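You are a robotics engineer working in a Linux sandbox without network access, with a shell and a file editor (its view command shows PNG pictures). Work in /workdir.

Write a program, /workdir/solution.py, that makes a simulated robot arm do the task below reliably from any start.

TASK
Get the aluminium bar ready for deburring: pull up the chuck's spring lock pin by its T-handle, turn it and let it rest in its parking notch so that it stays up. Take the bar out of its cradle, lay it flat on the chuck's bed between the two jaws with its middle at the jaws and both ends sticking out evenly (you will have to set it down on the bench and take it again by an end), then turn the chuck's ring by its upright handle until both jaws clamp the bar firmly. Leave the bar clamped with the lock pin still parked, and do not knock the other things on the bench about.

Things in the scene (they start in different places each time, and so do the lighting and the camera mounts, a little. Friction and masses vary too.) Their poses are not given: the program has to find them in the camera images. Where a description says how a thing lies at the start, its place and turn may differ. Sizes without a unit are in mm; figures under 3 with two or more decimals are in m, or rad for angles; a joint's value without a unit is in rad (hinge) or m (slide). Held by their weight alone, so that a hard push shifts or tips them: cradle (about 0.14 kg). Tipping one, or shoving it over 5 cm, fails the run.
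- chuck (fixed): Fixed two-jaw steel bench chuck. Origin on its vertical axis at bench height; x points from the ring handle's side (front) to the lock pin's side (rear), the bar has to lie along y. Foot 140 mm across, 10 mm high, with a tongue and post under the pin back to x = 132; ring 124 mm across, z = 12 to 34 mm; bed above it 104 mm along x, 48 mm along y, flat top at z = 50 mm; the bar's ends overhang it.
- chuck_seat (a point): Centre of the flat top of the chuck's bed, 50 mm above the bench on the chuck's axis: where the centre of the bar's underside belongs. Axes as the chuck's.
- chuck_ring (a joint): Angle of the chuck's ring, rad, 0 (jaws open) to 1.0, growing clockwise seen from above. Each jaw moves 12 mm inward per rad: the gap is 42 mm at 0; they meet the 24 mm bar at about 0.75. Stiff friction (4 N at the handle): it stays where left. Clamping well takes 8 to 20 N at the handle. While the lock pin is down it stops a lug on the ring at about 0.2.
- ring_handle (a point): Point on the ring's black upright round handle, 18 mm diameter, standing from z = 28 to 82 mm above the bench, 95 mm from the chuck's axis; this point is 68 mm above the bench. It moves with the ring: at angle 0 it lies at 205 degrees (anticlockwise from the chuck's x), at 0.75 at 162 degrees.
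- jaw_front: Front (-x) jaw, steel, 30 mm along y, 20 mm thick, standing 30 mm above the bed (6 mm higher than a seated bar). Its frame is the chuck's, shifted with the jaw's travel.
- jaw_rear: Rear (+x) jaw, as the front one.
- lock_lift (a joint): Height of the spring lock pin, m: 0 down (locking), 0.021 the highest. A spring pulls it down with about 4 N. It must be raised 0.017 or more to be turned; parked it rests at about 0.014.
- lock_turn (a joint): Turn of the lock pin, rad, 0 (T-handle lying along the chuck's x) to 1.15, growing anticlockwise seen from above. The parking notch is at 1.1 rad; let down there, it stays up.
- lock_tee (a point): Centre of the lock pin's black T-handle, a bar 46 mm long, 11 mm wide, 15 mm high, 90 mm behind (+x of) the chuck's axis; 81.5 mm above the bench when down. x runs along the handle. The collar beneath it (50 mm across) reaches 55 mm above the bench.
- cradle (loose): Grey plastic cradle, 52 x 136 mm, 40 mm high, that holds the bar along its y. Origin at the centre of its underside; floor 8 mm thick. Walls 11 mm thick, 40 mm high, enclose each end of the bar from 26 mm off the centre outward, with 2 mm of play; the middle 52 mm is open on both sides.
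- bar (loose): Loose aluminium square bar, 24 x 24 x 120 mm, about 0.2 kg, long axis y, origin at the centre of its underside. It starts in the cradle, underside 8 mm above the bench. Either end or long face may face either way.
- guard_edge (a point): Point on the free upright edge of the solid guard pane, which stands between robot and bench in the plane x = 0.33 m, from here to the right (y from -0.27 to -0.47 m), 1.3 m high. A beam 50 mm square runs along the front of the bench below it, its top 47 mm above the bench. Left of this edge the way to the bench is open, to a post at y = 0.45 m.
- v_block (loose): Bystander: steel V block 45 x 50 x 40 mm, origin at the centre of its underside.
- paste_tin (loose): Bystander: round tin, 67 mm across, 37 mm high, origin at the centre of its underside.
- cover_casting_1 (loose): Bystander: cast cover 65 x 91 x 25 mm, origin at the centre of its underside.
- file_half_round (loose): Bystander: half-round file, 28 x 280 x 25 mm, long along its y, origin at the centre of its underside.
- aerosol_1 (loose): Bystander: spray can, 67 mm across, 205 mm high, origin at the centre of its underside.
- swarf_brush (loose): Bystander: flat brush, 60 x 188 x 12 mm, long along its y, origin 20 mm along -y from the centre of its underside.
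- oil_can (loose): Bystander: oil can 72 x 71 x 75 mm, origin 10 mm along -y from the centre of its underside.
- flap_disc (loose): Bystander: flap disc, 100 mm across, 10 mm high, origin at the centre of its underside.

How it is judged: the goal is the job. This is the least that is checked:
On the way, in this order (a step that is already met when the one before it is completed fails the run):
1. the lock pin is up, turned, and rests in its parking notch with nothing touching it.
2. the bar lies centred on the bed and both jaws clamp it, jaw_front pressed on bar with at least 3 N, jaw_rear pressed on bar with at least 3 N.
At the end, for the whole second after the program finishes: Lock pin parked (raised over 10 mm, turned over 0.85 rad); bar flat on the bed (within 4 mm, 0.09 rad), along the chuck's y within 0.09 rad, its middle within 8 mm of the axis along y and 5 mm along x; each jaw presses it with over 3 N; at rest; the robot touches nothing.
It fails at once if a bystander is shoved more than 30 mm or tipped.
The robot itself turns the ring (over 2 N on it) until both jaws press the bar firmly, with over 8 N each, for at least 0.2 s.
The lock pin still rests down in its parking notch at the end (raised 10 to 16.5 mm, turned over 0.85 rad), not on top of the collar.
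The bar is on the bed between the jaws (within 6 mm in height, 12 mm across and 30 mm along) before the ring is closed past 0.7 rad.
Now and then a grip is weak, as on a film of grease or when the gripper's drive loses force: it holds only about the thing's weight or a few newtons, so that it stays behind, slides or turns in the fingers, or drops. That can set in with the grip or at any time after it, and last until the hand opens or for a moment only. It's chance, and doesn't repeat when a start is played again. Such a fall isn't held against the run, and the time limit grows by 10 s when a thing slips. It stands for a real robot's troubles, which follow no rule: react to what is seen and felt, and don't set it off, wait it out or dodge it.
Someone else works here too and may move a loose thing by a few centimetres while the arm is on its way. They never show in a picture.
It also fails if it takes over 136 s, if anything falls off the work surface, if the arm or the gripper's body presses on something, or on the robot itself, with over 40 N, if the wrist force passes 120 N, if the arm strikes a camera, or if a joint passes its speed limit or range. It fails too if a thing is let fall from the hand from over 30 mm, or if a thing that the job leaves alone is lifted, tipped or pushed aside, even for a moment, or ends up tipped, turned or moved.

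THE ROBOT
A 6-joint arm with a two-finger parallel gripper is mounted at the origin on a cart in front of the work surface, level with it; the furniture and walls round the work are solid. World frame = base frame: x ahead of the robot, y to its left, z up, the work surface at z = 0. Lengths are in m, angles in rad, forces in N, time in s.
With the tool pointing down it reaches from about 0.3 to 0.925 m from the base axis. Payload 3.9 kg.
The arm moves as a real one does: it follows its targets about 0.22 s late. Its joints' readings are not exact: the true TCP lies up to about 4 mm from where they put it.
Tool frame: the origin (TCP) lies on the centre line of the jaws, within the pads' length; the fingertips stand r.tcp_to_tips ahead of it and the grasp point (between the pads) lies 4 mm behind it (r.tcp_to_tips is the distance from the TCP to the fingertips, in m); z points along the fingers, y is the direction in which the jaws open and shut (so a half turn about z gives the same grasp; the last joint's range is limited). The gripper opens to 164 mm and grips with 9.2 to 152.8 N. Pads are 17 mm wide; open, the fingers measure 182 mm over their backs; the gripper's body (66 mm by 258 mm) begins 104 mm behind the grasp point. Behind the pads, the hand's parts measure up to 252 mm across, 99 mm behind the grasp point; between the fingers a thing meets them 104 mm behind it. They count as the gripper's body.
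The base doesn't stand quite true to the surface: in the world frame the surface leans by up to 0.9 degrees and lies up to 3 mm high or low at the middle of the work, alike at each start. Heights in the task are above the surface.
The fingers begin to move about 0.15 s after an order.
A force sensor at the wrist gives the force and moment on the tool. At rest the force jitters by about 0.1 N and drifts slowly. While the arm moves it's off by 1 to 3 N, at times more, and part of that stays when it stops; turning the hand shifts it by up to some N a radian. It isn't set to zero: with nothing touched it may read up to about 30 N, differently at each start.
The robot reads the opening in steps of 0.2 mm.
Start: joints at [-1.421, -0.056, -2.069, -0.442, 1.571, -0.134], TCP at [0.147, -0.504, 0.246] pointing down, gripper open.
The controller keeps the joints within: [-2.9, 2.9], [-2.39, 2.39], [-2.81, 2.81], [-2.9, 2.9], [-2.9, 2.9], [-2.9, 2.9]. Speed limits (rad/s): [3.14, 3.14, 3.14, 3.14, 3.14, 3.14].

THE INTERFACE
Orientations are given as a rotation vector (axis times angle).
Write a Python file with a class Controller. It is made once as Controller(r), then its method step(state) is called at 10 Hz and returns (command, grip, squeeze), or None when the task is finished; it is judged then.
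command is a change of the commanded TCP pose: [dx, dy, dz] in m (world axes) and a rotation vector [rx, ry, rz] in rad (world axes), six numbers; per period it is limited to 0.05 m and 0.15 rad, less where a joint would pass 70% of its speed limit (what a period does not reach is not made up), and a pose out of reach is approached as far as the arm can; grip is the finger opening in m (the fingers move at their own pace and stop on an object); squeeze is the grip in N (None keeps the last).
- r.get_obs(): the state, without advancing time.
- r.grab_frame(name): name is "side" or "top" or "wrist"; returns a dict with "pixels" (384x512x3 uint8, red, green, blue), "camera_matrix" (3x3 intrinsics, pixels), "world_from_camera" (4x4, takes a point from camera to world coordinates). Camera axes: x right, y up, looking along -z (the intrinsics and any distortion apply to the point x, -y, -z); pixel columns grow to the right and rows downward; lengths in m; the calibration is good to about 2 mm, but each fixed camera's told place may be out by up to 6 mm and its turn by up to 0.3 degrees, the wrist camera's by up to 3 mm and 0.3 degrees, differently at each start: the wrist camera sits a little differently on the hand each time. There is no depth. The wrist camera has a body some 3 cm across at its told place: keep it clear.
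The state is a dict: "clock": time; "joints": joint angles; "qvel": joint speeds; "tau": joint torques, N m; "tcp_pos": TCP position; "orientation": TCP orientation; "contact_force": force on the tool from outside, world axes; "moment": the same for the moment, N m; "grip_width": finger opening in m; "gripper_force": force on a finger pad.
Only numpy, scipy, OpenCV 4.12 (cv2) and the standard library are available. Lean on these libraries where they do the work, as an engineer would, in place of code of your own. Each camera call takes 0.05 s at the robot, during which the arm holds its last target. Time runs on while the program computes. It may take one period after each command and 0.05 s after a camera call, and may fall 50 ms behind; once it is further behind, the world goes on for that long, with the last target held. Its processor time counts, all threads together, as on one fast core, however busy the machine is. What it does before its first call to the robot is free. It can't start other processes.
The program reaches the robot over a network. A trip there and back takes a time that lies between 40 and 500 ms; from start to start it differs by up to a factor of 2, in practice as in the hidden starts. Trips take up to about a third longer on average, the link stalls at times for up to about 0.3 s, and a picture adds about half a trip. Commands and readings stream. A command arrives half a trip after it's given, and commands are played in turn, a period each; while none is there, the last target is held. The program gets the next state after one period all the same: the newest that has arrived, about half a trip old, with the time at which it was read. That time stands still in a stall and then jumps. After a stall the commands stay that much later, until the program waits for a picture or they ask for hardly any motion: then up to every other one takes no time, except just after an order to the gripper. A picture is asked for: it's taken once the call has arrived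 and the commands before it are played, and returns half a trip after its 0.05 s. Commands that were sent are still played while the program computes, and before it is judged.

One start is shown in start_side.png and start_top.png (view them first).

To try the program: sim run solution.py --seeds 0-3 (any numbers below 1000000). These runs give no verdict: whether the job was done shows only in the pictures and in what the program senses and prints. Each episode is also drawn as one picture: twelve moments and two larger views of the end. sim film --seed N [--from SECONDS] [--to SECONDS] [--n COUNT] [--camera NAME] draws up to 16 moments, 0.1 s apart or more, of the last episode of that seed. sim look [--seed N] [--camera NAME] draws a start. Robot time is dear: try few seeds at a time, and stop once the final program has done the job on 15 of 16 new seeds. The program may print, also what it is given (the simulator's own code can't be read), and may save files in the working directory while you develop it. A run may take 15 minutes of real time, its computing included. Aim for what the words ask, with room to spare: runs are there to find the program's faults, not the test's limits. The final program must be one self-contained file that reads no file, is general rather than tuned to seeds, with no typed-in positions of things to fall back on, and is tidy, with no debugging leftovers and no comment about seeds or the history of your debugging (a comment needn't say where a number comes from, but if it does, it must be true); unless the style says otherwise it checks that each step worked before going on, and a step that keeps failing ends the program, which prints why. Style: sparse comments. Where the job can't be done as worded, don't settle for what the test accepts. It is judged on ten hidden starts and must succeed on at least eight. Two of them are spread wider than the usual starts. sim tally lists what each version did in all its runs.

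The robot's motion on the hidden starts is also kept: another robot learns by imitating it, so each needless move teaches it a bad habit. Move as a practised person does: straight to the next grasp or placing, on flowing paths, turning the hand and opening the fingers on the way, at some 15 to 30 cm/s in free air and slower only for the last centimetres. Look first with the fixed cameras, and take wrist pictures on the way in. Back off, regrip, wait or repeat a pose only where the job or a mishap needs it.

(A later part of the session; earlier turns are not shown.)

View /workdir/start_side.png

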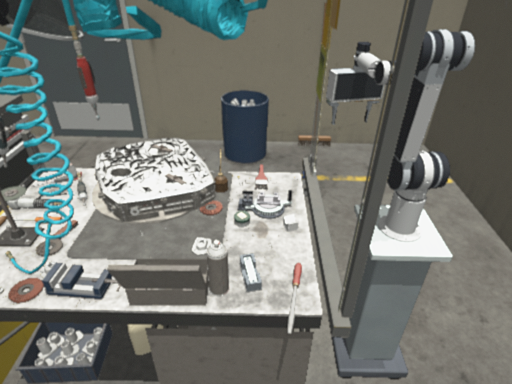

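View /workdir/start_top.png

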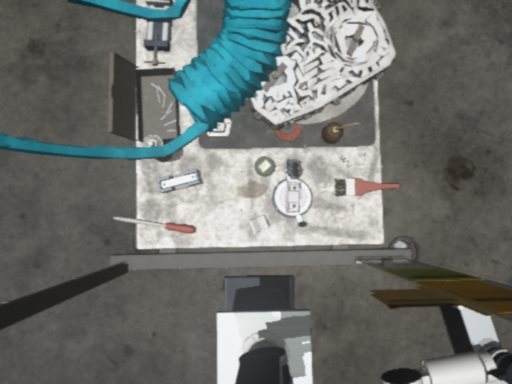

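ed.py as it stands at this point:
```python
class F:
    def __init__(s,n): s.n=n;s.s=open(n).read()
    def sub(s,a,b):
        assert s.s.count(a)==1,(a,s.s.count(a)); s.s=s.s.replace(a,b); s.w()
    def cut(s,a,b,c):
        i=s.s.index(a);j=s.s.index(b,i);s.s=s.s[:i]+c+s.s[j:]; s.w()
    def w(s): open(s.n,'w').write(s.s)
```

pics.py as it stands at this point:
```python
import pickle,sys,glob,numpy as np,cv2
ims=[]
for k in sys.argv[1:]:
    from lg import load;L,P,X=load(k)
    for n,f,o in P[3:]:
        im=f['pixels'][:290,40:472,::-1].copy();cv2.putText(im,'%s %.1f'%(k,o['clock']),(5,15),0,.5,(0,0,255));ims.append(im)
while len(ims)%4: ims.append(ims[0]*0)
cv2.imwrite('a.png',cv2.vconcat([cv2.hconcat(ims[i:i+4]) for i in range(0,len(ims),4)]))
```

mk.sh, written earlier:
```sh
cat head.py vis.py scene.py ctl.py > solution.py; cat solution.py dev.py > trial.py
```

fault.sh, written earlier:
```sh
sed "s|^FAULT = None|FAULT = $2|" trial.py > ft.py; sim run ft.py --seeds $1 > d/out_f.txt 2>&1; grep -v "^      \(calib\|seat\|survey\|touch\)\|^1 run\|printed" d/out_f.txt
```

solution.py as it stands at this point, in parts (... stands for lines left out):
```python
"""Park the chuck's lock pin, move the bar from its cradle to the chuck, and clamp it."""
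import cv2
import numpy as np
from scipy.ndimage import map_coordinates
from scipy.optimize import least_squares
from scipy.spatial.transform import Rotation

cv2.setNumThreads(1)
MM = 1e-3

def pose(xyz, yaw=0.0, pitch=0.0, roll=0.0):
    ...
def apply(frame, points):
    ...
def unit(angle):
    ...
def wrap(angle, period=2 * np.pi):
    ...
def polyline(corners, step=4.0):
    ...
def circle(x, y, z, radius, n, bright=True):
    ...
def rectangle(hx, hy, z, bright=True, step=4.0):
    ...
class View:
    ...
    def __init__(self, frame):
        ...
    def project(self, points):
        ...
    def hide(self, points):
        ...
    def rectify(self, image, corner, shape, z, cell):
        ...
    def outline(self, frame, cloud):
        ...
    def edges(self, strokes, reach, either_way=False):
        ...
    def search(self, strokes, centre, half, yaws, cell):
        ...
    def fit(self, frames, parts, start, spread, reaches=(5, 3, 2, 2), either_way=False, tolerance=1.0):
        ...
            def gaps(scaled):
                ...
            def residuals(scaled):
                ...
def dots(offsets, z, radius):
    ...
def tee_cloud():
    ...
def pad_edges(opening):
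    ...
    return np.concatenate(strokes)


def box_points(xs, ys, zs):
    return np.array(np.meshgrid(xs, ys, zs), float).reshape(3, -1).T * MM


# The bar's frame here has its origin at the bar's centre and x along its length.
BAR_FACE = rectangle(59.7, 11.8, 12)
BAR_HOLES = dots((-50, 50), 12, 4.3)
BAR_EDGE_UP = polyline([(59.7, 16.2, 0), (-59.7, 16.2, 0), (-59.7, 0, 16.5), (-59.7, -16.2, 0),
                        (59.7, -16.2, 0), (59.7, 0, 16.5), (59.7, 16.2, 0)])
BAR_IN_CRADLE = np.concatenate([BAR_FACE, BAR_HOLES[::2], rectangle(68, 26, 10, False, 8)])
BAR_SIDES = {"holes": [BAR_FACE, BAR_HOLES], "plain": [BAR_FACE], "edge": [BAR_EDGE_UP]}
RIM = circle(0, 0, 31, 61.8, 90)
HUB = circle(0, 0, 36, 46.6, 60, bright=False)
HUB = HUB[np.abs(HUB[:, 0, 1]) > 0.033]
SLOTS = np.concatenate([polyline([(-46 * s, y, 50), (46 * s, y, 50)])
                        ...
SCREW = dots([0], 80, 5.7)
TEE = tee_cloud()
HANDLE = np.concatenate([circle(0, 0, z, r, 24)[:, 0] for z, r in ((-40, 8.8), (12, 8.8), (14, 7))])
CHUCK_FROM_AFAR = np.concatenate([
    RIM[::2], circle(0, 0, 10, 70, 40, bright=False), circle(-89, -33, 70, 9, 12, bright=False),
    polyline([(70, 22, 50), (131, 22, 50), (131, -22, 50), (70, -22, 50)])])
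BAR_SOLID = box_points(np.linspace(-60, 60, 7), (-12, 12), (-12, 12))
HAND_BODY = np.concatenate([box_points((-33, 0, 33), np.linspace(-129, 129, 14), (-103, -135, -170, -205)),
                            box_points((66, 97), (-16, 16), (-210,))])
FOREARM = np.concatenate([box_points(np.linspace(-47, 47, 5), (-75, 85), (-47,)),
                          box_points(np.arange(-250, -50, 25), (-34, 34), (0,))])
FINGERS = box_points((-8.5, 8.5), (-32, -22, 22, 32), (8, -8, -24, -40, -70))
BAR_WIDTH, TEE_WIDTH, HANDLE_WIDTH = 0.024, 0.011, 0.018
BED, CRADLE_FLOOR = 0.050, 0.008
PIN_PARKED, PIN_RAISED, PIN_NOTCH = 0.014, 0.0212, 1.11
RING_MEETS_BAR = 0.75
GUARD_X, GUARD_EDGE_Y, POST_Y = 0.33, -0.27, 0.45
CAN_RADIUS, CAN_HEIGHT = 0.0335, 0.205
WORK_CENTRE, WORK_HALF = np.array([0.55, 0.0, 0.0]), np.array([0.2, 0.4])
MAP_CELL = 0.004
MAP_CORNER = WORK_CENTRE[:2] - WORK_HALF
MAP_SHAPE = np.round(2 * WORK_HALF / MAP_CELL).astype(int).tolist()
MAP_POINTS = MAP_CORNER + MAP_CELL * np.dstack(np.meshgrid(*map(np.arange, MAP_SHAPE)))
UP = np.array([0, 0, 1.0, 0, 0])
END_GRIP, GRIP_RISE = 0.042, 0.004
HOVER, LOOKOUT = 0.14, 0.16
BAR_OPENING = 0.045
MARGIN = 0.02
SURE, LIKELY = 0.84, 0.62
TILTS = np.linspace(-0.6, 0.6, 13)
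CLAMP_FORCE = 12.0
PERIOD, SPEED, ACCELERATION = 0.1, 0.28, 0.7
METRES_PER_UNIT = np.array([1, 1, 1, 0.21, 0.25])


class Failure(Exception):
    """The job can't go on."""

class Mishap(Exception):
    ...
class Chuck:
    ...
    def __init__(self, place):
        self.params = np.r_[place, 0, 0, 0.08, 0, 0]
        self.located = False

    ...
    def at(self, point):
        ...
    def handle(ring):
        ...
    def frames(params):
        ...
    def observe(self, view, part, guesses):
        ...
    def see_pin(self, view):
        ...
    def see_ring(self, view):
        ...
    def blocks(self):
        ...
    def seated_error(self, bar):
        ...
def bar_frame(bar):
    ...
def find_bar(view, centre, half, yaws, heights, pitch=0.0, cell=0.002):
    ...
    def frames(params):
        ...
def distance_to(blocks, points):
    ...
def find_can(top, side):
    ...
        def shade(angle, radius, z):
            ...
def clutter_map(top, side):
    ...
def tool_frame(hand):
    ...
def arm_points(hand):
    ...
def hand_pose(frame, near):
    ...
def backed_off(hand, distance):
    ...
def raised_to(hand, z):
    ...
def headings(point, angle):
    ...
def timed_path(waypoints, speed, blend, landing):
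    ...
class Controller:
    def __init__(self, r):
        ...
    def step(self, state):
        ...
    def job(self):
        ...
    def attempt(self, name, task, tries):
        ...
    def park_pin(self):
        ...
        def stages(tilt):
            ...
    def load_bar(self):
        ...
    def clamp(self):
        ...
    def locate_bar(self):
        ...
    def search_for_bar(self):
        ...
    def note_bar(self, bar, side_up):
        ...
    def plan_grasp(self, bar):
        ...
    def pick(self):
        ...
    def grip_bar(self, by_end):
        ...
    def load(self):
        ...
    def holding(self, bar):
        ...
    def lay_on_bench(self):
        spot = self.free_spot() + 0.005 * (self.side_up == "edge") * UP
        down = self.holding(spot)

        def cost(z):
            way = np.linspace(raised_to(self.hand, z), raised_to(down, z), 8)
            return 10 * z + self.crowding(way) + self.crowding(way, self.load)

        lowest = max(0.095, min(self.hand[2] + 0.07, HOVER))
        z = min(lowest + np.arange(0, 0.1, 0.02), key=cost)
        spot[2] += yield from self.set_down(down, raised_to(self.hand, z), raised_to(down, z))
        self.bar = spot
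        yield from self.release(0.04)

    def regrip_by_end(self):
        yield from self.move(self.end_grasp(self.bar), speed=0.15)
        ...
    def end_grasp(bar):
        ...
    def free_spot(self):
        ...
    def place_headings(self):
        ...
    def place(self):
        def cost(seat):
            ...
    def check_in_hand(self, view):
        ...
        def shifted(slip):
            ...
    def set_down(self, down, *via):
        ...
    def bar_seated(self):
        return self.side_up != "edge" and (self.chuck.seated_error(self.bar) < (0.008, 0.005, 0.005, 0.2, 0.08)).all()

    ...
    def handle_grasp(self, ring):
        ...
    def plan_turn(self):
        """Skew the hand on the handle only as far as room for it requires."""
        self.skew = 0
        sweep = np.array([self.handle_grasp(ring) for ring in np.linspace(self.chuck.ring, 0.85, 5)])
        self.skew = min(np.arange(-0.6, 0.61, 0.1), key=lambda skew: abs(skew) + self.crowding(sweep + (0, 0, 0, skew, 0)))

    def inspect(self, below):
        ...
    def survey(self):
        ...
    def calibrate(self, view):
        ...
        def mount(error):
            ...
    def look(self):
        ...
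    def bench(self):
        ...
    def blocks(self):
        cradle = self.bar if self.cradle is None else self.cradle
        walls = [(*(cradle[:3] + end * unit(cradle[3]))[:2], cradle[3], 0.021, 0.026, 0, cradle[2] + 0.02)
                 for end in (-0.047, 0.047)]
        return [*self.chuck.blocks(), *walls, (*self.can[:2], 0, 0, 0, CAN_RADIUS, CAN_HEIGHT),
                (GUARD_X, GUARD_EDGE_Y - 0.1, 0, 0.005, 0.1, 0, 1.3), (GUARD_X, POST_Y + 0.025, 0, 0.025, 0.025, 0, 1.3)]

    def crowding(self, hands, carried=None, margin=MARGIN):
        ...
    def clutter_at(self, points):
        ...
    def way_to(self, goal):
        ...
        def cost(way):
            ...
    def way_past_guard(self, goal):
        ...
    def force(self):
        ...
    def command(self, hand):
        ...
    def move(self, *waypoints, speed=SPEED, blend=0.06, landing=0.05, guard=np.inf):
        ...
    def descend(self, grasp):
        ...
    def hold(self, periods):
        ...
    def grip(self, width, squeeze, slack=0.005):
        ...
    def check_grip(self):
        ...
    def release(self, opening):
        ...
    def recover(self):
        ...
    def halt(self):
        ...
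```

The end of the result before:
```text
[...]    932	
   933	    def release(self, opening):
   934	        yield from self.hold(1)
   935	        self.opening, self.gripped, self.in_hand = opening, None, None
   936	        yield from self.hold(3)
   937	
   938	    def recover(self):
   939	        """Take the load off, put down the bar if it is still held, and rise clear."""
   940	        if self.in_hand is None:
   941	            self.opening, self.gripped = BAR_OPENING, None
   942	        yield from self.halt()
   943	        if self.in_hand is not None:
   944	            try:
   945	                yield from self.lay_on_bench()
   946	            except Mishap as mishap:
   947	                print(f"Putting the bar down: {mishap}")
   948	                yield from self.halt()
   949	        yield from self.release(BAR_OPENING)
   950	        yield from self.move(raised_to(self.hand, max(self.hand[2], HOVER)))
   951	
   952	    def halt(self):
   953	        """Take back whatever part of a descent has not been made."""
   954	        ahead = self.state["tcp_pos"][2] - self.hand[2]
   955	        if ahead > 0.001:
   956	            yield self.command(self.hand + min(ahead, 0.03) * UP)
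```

```bash
cd /workdir; python3 - <<'E'
from ed import F
s=F('solution.py')
s.sub("< 2.65]","< 2.55]")
s.sub('''        spot[2] += yield from self.set_down(down, raised_to(self.hand, z), raised_to(down, z))
''','''        try:
            spot[2] += yield from self.set_down(down, raised_to(self.hand, z), raised_to(down, z))
        except Mishap:
            self.clutter[np.linalg.norm(MAP_POINTS - spot[:2], axis=2) < 0.04] = 2
            raise
''')
s.sub('''        self.skew = min(np.arange(-0.6, 0.61, 0.1), key=lambda skew: abs(skew) + self.crowding(sweep + (0, 0, 0, skew, 0)))
''','''        self.skew = min(np.linspace(-0.6, 0.6, 13),
                        key=lambda skew: abs(skew) + self.crowding(sweep + (0, 0, 0, skew, 0)))
''')
s.sub('''1.3), (GUARD_X, POST_Y''','''1.3),
                (GUARD_X, POST_Y''')
s.sub('''        return self.side_up != "edge" and (self.chuck.seated_error(self.bar) < (0.008, 0.005, 0.005, 0.2, 0.08)).all()''','''        return self.side_up != "edge" and (self.chuck.seated_error(self.bar) < SEAT_TOLERANCE).all()''')
s.sub("CLAMP_FORCE = 12.0\n","SEAT_TOLERANCE = (0.008, 0.005, 0.005, 0.2, 0.08)\nCLAMP_FORCE = 12.0\n")
s.sub("# The bar's frame here has","# Shapes are given in mm. The bar's frame here has")
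s.sub("        self.params = np.r_[place, 0, 0, 0.08, 0, 0]\n","        self.params = np.r_[place, 0, 0, 0.08, 0, 0]\n")
s.sub("\nimport cv2\n","\nimport cv2\n")
E
awk 'length>120{print FILENAME": "FNR}' solution.py; sed -n '470,700p' solution.py; python3 -m pyflakes solution.py 2>&1 | head
```

```bash
cd /workdir; cat >> dev.py <<'E'
    def survey(s):
        super().survey(); s.bar[:4] += SHIFT
    def bar_seated(s):
        print('  seat', s.chuck.seated_error(s.bar) * 1000, s.chuck.params[6:] * 1000); return super().bar_seated()
SHIFT = (0, 0, 0, 0)
E
sh mk.sh; sed -i 's/^SHIFT = .*/SHIFT = (0.035, -0.025, 0, 0.25)/' trial.py; sed -i 's/seat\\|//' fault.sh; sh fault.sh 16 "[('attempt/clamp/move', 6, 12, 0.03, 13)]"; sed -i 's/^SHIFT = .*/SHIFT = (0.0, 0.04, 0, 0)/' trial.py;  sh fault.sh 17 "[('lay_on_bench/set_down/move', 15, 3, 0.027, 30), ('place/set_down/move', 5, 3, 0.027, 30)]"; python3 pics.py -2 -1
```

View /workdir/a.png

```text
solution.py: 645
    def __init__(self, r):
        self.r = r
        self.state = r.get_obs()
        self.start = np.eye(4)
        self.start[:3, :3] = Rotation.from_rotvec(self.state["orientation"]).as_matrix()
        self.start[:3, 3] = self.state["tcp_pos"]
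        self.hand, self.turned = hand_pose(self.start, 0), self.start[:3, :3]
        self.opening, self.squeeze = self.state["grip_width"], 30.0
        self.idle_force = self.state["contact_force"]
        self.gripped = None
        self.in_hand = None
        self.bar_lost, self.side_up = False, "holes"
        self.inspected, self.skew = False, 0.0
        self.script = self.job()

    def step(self, state):
        self.state = state
        try:
            return next(self.script), self.opening, self.squeeze
        except StopIteration:
            return None
        except Failure as failure:
            print(f"Stopped: {failure}")
            return None

    # The job

    def job(self):
        self.survey()
        yield from self.attempt("park the lock pin", self.park_pin, 5)
        yield from self.attempt("lay the bar in the chuck", self.load_bar, 7)
        if self.chuck.turn < PIN_NOTCH - 0.2:
            yield from self.attempt("park the lock pin", self.park_pin, 3)
        yield from self.attempt("clamp the bar", self.clamp, 5)
        print("Done: the bar is clamped and the lock pin is parked.")

    def attempt(self, name, task, tries):
        for _ in range(tries):
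            try:
                return (yield from task())
            except Mishap as mishap:
                reason = str(mishap)
                print(f"{self.state['clock']:.1f} s, trying to {name}: {reason}")
            yield from self.recover()
        raise Failure(f"could not {name} in {tries} tries; last, {reason}")

    def park_pin(self):
        chuck = self.chuck
        self.opening, self.inspected = 0.032, False
        viewpoint = np.r_[chuck.at((0.02, 0, 0.18)), chuck.yaw, 0]
        yield from self.move(*self.way_past_guard(viewpoint), blend=0.1)
        chuck.see_pin(self.look())
        if chuck.parked:
            return

        def stages(tilt):
            steps = [(chuck.turn, chuck.lift), *((turn, PIN_RAISED) for turn in np.linspace(chuck.turn, PIN_NOTCH, 6)),
                     (PIN_NOTCH, PIN_PARKED)]
            return [np.r_[chuck.at((0.09, 0, 0.082 + lift)), chuck.yaw + turn, tilt] for turn, lift in steps]

        tilt = min(TILTS, key=lambda tilt: 4 * abs(tilt) + self.crowding(stages(tilt)))
        grasp, raised, *_, turned, lowered = stages(tilt)
        yield from self.descend(grasp)
        yield from self.grip(TEE_WIDTH, 35)
        yield from self.move(raised, speed=0.07)
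        yield from self.hold(1)
        yield from self.move(turned, speed=0.22, guard=35)
        yield from self.hold(1)
        yield from self.move(lowered, speed=0.04, guard=35)
        yield from self.hold(1)
        yield from self.release(0.032)
        yield from self.move(backed_off(self.hand, 0.06))
        chuck.params[7:] = PIN_NOTCH, PIN_PARKED
        chuck.see_pin(self.look())
        if not chuck.parked:
            raise Mishap("the pin is not in its notch")

    def load_bar(self):
        yield from self.locate_bar()
        if self.side_up == "edge":
            yield from self.pick()
            yield from self.lay_on_bench()
            yield from self.move(raised_to(self.hand, 0.1))
            self.bar_lost = False
            yield from self.locate_bar()
        if not self.bar_seated():
            by_end = yield from self.pick()
            if not by_end:
                yield from self.lay_on_bench()
                yield from self.regrip_by_end()
            yield from self.place()
        self.plan_turn()
        yield from self.inspect(self.handle_grasp(self.chuck.ring))

    def clamp(self):
        chuck = self.chuck
        if not self.inspected:
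            yield from self.inspect(self.handle_grasp(chuck.ring))
        self.inspected = False
        grasp = self.handle_grasp(chuck.ring)
        yield from self.descend(grasp)
        yield from self.grip(HANDLE_WIDTH, 13)
        angle = max(chuck.ring, RING_MEETS_BAR + 0.015)
        yield from self.move(*map(self.handle_grasp, np.linspace(chuck.ring, angle, 10)), speed=0.14, guard=45)
        while True:
            hand = self.state["tcp_pos"] - chuck.params[:3]
            reached = wrap(chuck.yaw + np.radians(205) - np.arctan2(hand[1], hand[0]))
            push = self.force @ unit(chuck.yaw + np.radians(295) - reached)
            if push > CLAMP_FORCE and reached > RING_MEETS_BAR - 0.02:
                break
            if push > 30 or angle > RING_MEETS_BAR + 0.18:
                raise Mishap(f"the ring took {push:.0f} N at {reached:.2f} rad")
            self.check_grip()
            angle += 0.0035
            yield self.command(self.handle_grasp(angle))
        yield from self.hold(1)
        yield from self.release(0.04)
        chuck.params[6] = RING_MEETS_BAR
        yield from self.inspect(self.hand)
        if chuck.ring < RING_MEETS_BAR - 0.015:
            raise Mishap("the jaws have not met the bar")

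    # Handling the bar

    def locate_bar(self):
        """Bring the hand over the bar and measure its pose, following it if it has been moved."""
        self.opening = BAR_OPENING
        if self.bar_lost:
            yield from self.search_for_bar()
        self.bar_lost = True
        for _ in range(2):
            expected = self.bar
            grasp, _ = self.plan_grasp(expected)
            over = np.r_[expected[:3] - 0.025 * unit(grasp[3]), grasp[3:]]
            yield from self.move(*self.way_to(backed_off(over, 0.08 / np.cos(over[4]))))
            yaws = expected[3] + np.arange(-0.7, 0.71, 0.05)
            quality, bar, side_up = find_bar(self.look(), expected, 0.06, yaws, [expected[2]], expected[4])
            if quality < LIKELY:
                raise Mishap("the bar is not where it was seen")
            self.note_bar(bar, side_up)
            if np.linalg.norm(bar[:2] - expected[:2]) < 0.025:
                return

    def search_for_bar(self):
        """Look from higher up, first where the bar was last known, allowing for it to rest on other things."""
        stations = [np.clip(self.bar[:2], (0.47, -0.15), (0.62, 0.25))] + [(0.52, y) for y in (-0.15, 0.05, 0.25)]
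        for x, y in stations:
            heading = min(headings((x, y), self.hand[3]), key=lambda h: abs(h - self.hand[3]))
            yield from self.move(np.r_[(x, y, 0.25) - 0.04 * unit(heading), heading, 0])
            view, matches = self.look(), []
            for pitch, heights in ((0, (0.012, 0.05, 0.09)), (0.3, (0.04, 0.075)), (0.6, (0.05,))):
                yaws = np.arange(0, 2 * np.pi if pitch else np.pi, 0.08)
                matches.append(find_bar(view, (x, y), 0.17, yaws, self.bench + np.array(heights), pitch, 0.0025))
                if matches[-1][0] > SURE:
                    break
            quality, bar, side_up = max(matches, key=lambda match: match[0])
            if quality > LIKELY:
                return self.note_bar(bar, side_up)
        raise Failure("the bar is nowhere to be seen")

    def note_bar(self, bar, side_up):
        if abs(bar[4]) < 0.06:
            bar[4] = 0
        self.bar, self.side_up = bar, side_up
        in_cradle = bar[4] == 0 and abs(bar[2] - self.bench - CRADLE_FLOOR - BAR_WIDTH / 2) < 0.004
        if in_cradle or self.cradle is None:
            self.cradle = bar.copy()

    def plan_grasp(self, bar):
        """The handiest grasp with room for the hand, and whether it is by an end."""
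        options = []
        for heading in headings(bar, bar[3]):
            along = np.cos(heading - bar[3])
            onward = np.abs(self.place_headings() - heading).min()
            for by_end in (False, True):
                point = apply(bar_frame(bar), (-END_GRIP * along * by_end, 0, -0.003 if self.side_up == "edge" else GRIP_RISE))
                for lean in TILTS:
                    grasp = np.r_[point + (0, 0, 0.003 * abs(lean)), heading, bar[4] * along + lean]
                    path = np.linspace(self.hand, backed_off(grasp, 0.12), 5)[1:]
                    cost = (0.3 * (abs(heading - self.hand[3]) + onward) + 3 * abs(lean) + 2 * (not by_end)
                            + self.crowding([*path, grasp + 0.06 * UP, grasp]) + self.crowding([grasp], FINGERS, 0.004)
                            + 4 * self.clutter_at(point + FINGERS @ pose((0, 0, 0), heading)[:3, :3].T))
                    options.append((cost, grasp, by_end))
        return min(options, key=lambda option: option[0])[1:]

    def pick(self):
        grasp, by_end = self.plan_grasp(self.bar)
        yield from self.descend(grasp)
        yield from self.grip_bar(by_end)
        return by_end

    def grip_bar(self, by_end):
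        yield from self.grip(BAR_WIDTH, 80 if by_end else 30, 0.014 if self.side_up == "edge" else 0.005)
        self.bar[3:] = self.hand[3], self.bar[4] * np.cos(self.hand[3] - self.bar[3])
        self.in_hand = np.linalg.inv(tool_frame(self.hand)) @ bar_frame(self.bar)
        self.in_hand[1, 3] = 0

    @property
    def load(self):
        return np.r_[FINGERS, apply(self.in_hand, BAR_SOLID)]

    def holding(self, bar):
        """The hand pose that puts the held bar at this pose."""
        return hand_pose(bar_frame(bar) @ np.linalg.inv(self.in_hand), bar[3])

    def lay_on_bench(self):
        spot = self.free_spot() + 0.005 * (self.side_up == "edge") * UP
        down = self.holding(spot)

        def cost(z):
            way = np.linspace(raised_to(self.hand, z), raised_to(down, z), 8)
            return 10 * z + self.crowding(way) + self.crowding(way, self.load)

        lowest = max(0.095, min(self.hand[2] + 0.07, HOVER))
        z = min(lowest + np.arange(0, 0.1, 0.02), key=cost)
        try:
            spot[2] += yield from self.set_down(down, raised_to(self.hand, z), raised_to(down, z))
        except Mishap:
            self.clutter[np.linalg.norm(MAP_POINTS - spot[:2], axis=2) < 0.04] = 2
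            raise
        self.bar = spot
        yield from self.release(0.04)

    def regrip_by_end(self):
        yield from self.move(self.end_grasp(self.bar), speed=0.15)
        yield from self.grip_bar(True)

    @staticmethod
    def end_grasp(bar):
        return np.r_[apply(bar_frame(bar), (-END_GRIP, 0, GRIP_RISE)), bar[3], 0]
```

```text
seed 16: ran (46.9 s, 0.92 s of it while the program computed)
  peaks (forces smoothed over 0.04 s; joint_speed as a share of its limit): {'wrist_N': 32.13, 'joint_speed': 0.59}
    d/log_1799219287799_5587.pkl
      seat [  36.517  327.229   41.756 1017.962    0.   ] [ 111.678 1108.807   13.931]
      seat [0.176 0.613 0.668 1.143 0.   ] [ 104.    1110.83    14.648]
    FAULT at 36.2917 [ 0.454  0.221  0.068 -0.072  0.   ]
    36.9 s, trying to clamp the bar: the fingers were forced apart
      seat [0.181 0.533 0.529 0.35  0.   ] [ 571.3   1110.83    14.648]
      seat [0.037 0.535 0.38  0.281 0.   ] [ 756.304 1110.83    14.648]
    Done: the bar is clamped and the lock pin is parked.
seed 16 drawn, picture: /workdir/pics/film_30_16.png
seed 17: ran (84.84 s, 5.3 s of it while the program computed)
  peaks (forces smoothed over 0.04 s; joint_speed as a share of its limit): {'wrist_N': 30.53, 'joint_speed': 0.51}
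    d/log_1799219365431_5610.pkl
      seat [ 81.965 419.738  44.414 155.737   0.   ] [  61.56  1108.379   13.942]
    17.8 s, trying to lay the bar in the chuck: the grip was lost
      seat [ 80.243 419.849  44.779 158.049   0.   ] [  61.56  1108.379   13.942]
    FAULT at 24.9833 [ 0.546 -0.1    0.047  1.972  0.2  ]
    25.8 s, trying to lay the bar in the chuck: the grip was lost
      seat [ 21.165 255.837  53.022 415.484   0.   ] [  61.56  1108.379   13.942]
    FAULT at 34.7583 [0.559 0.124 0.088 1.564 0.   ]
    35.6 s, trying to lay the bar in the chuck: the grip was lost
    42.4 s, trying to lay the bar in the chuck: the bar is not where it was seen
      seat [ 16.482 160.915  53.116 158.234   0.   ] [  44.523 1107.089   14.202]
    55.9 s, trying to lay the bar in the chuck: the bar met no support
      seat [ 94.252 209.943  52.332 996.499   0.   ] [  38.884 1111.391   14.455]
      seat [0.065 0.39  1.909 9.318 0.   ] [  42.943 1111.305   14.474]
      seat [0.074 0.482 1.646 0.626 0.   ] [ 755.644 1111.305   14.474]
    Done: the bar is clamped and the lock pin is parked.
seed 17 drawn, picture: /workdir/pics/film_31_17.png
```

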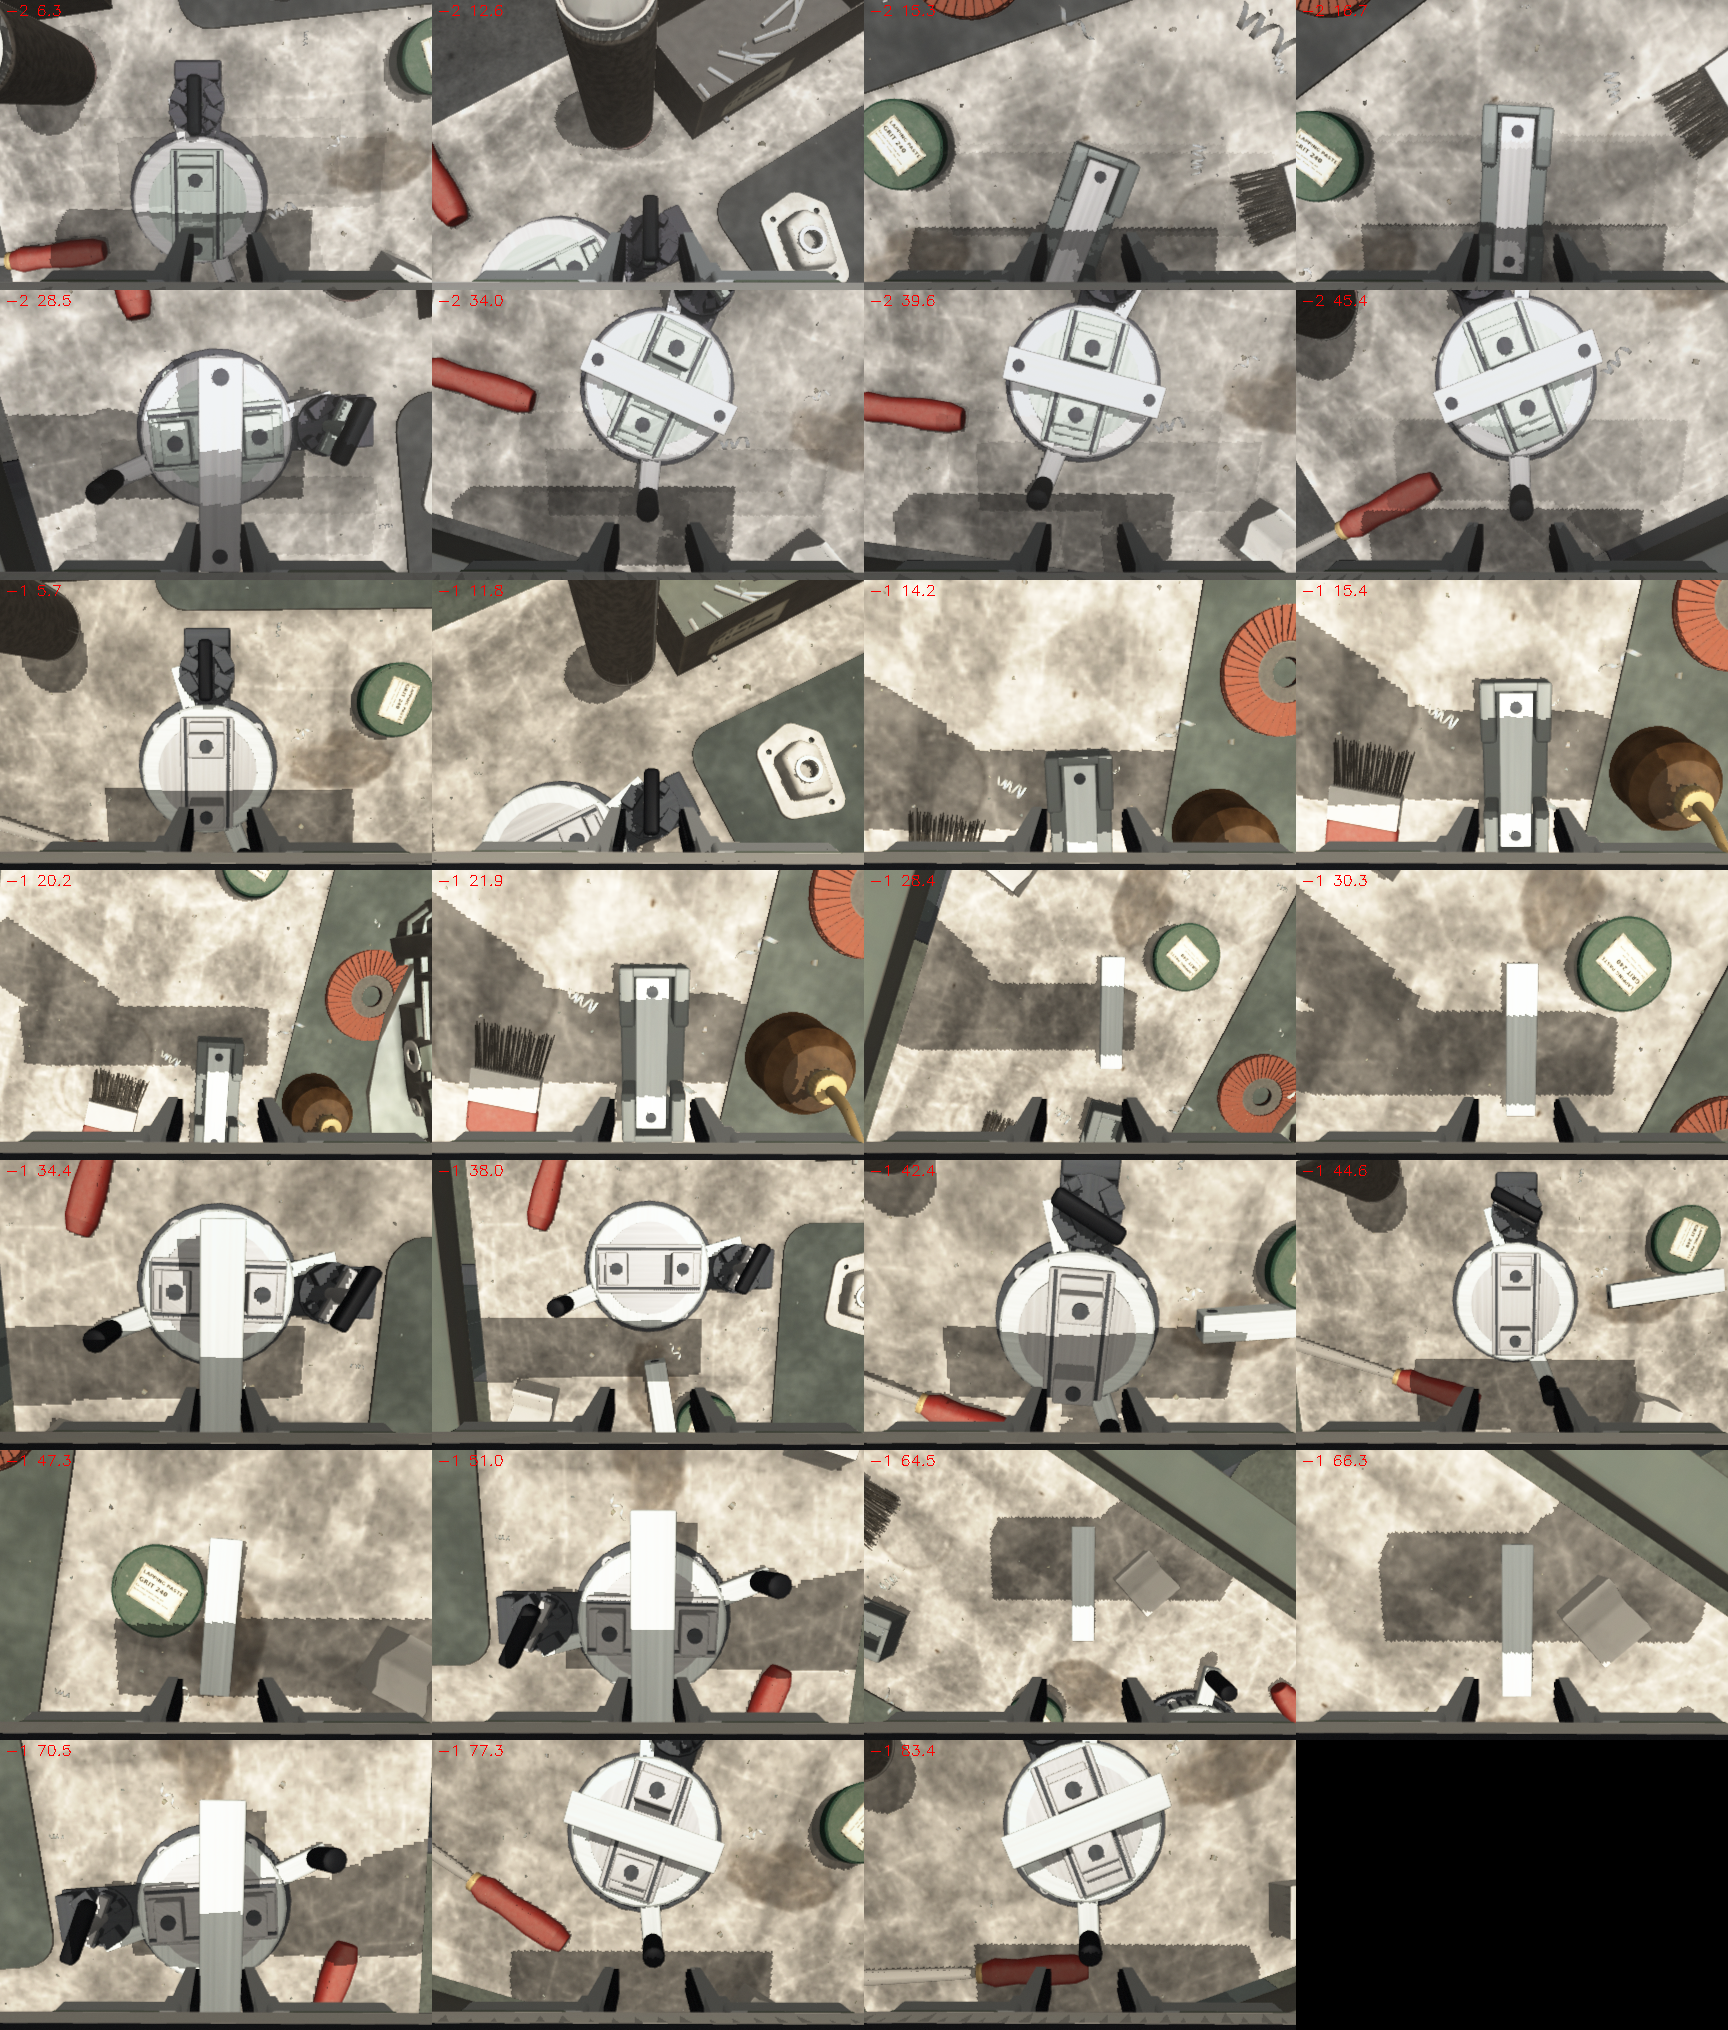

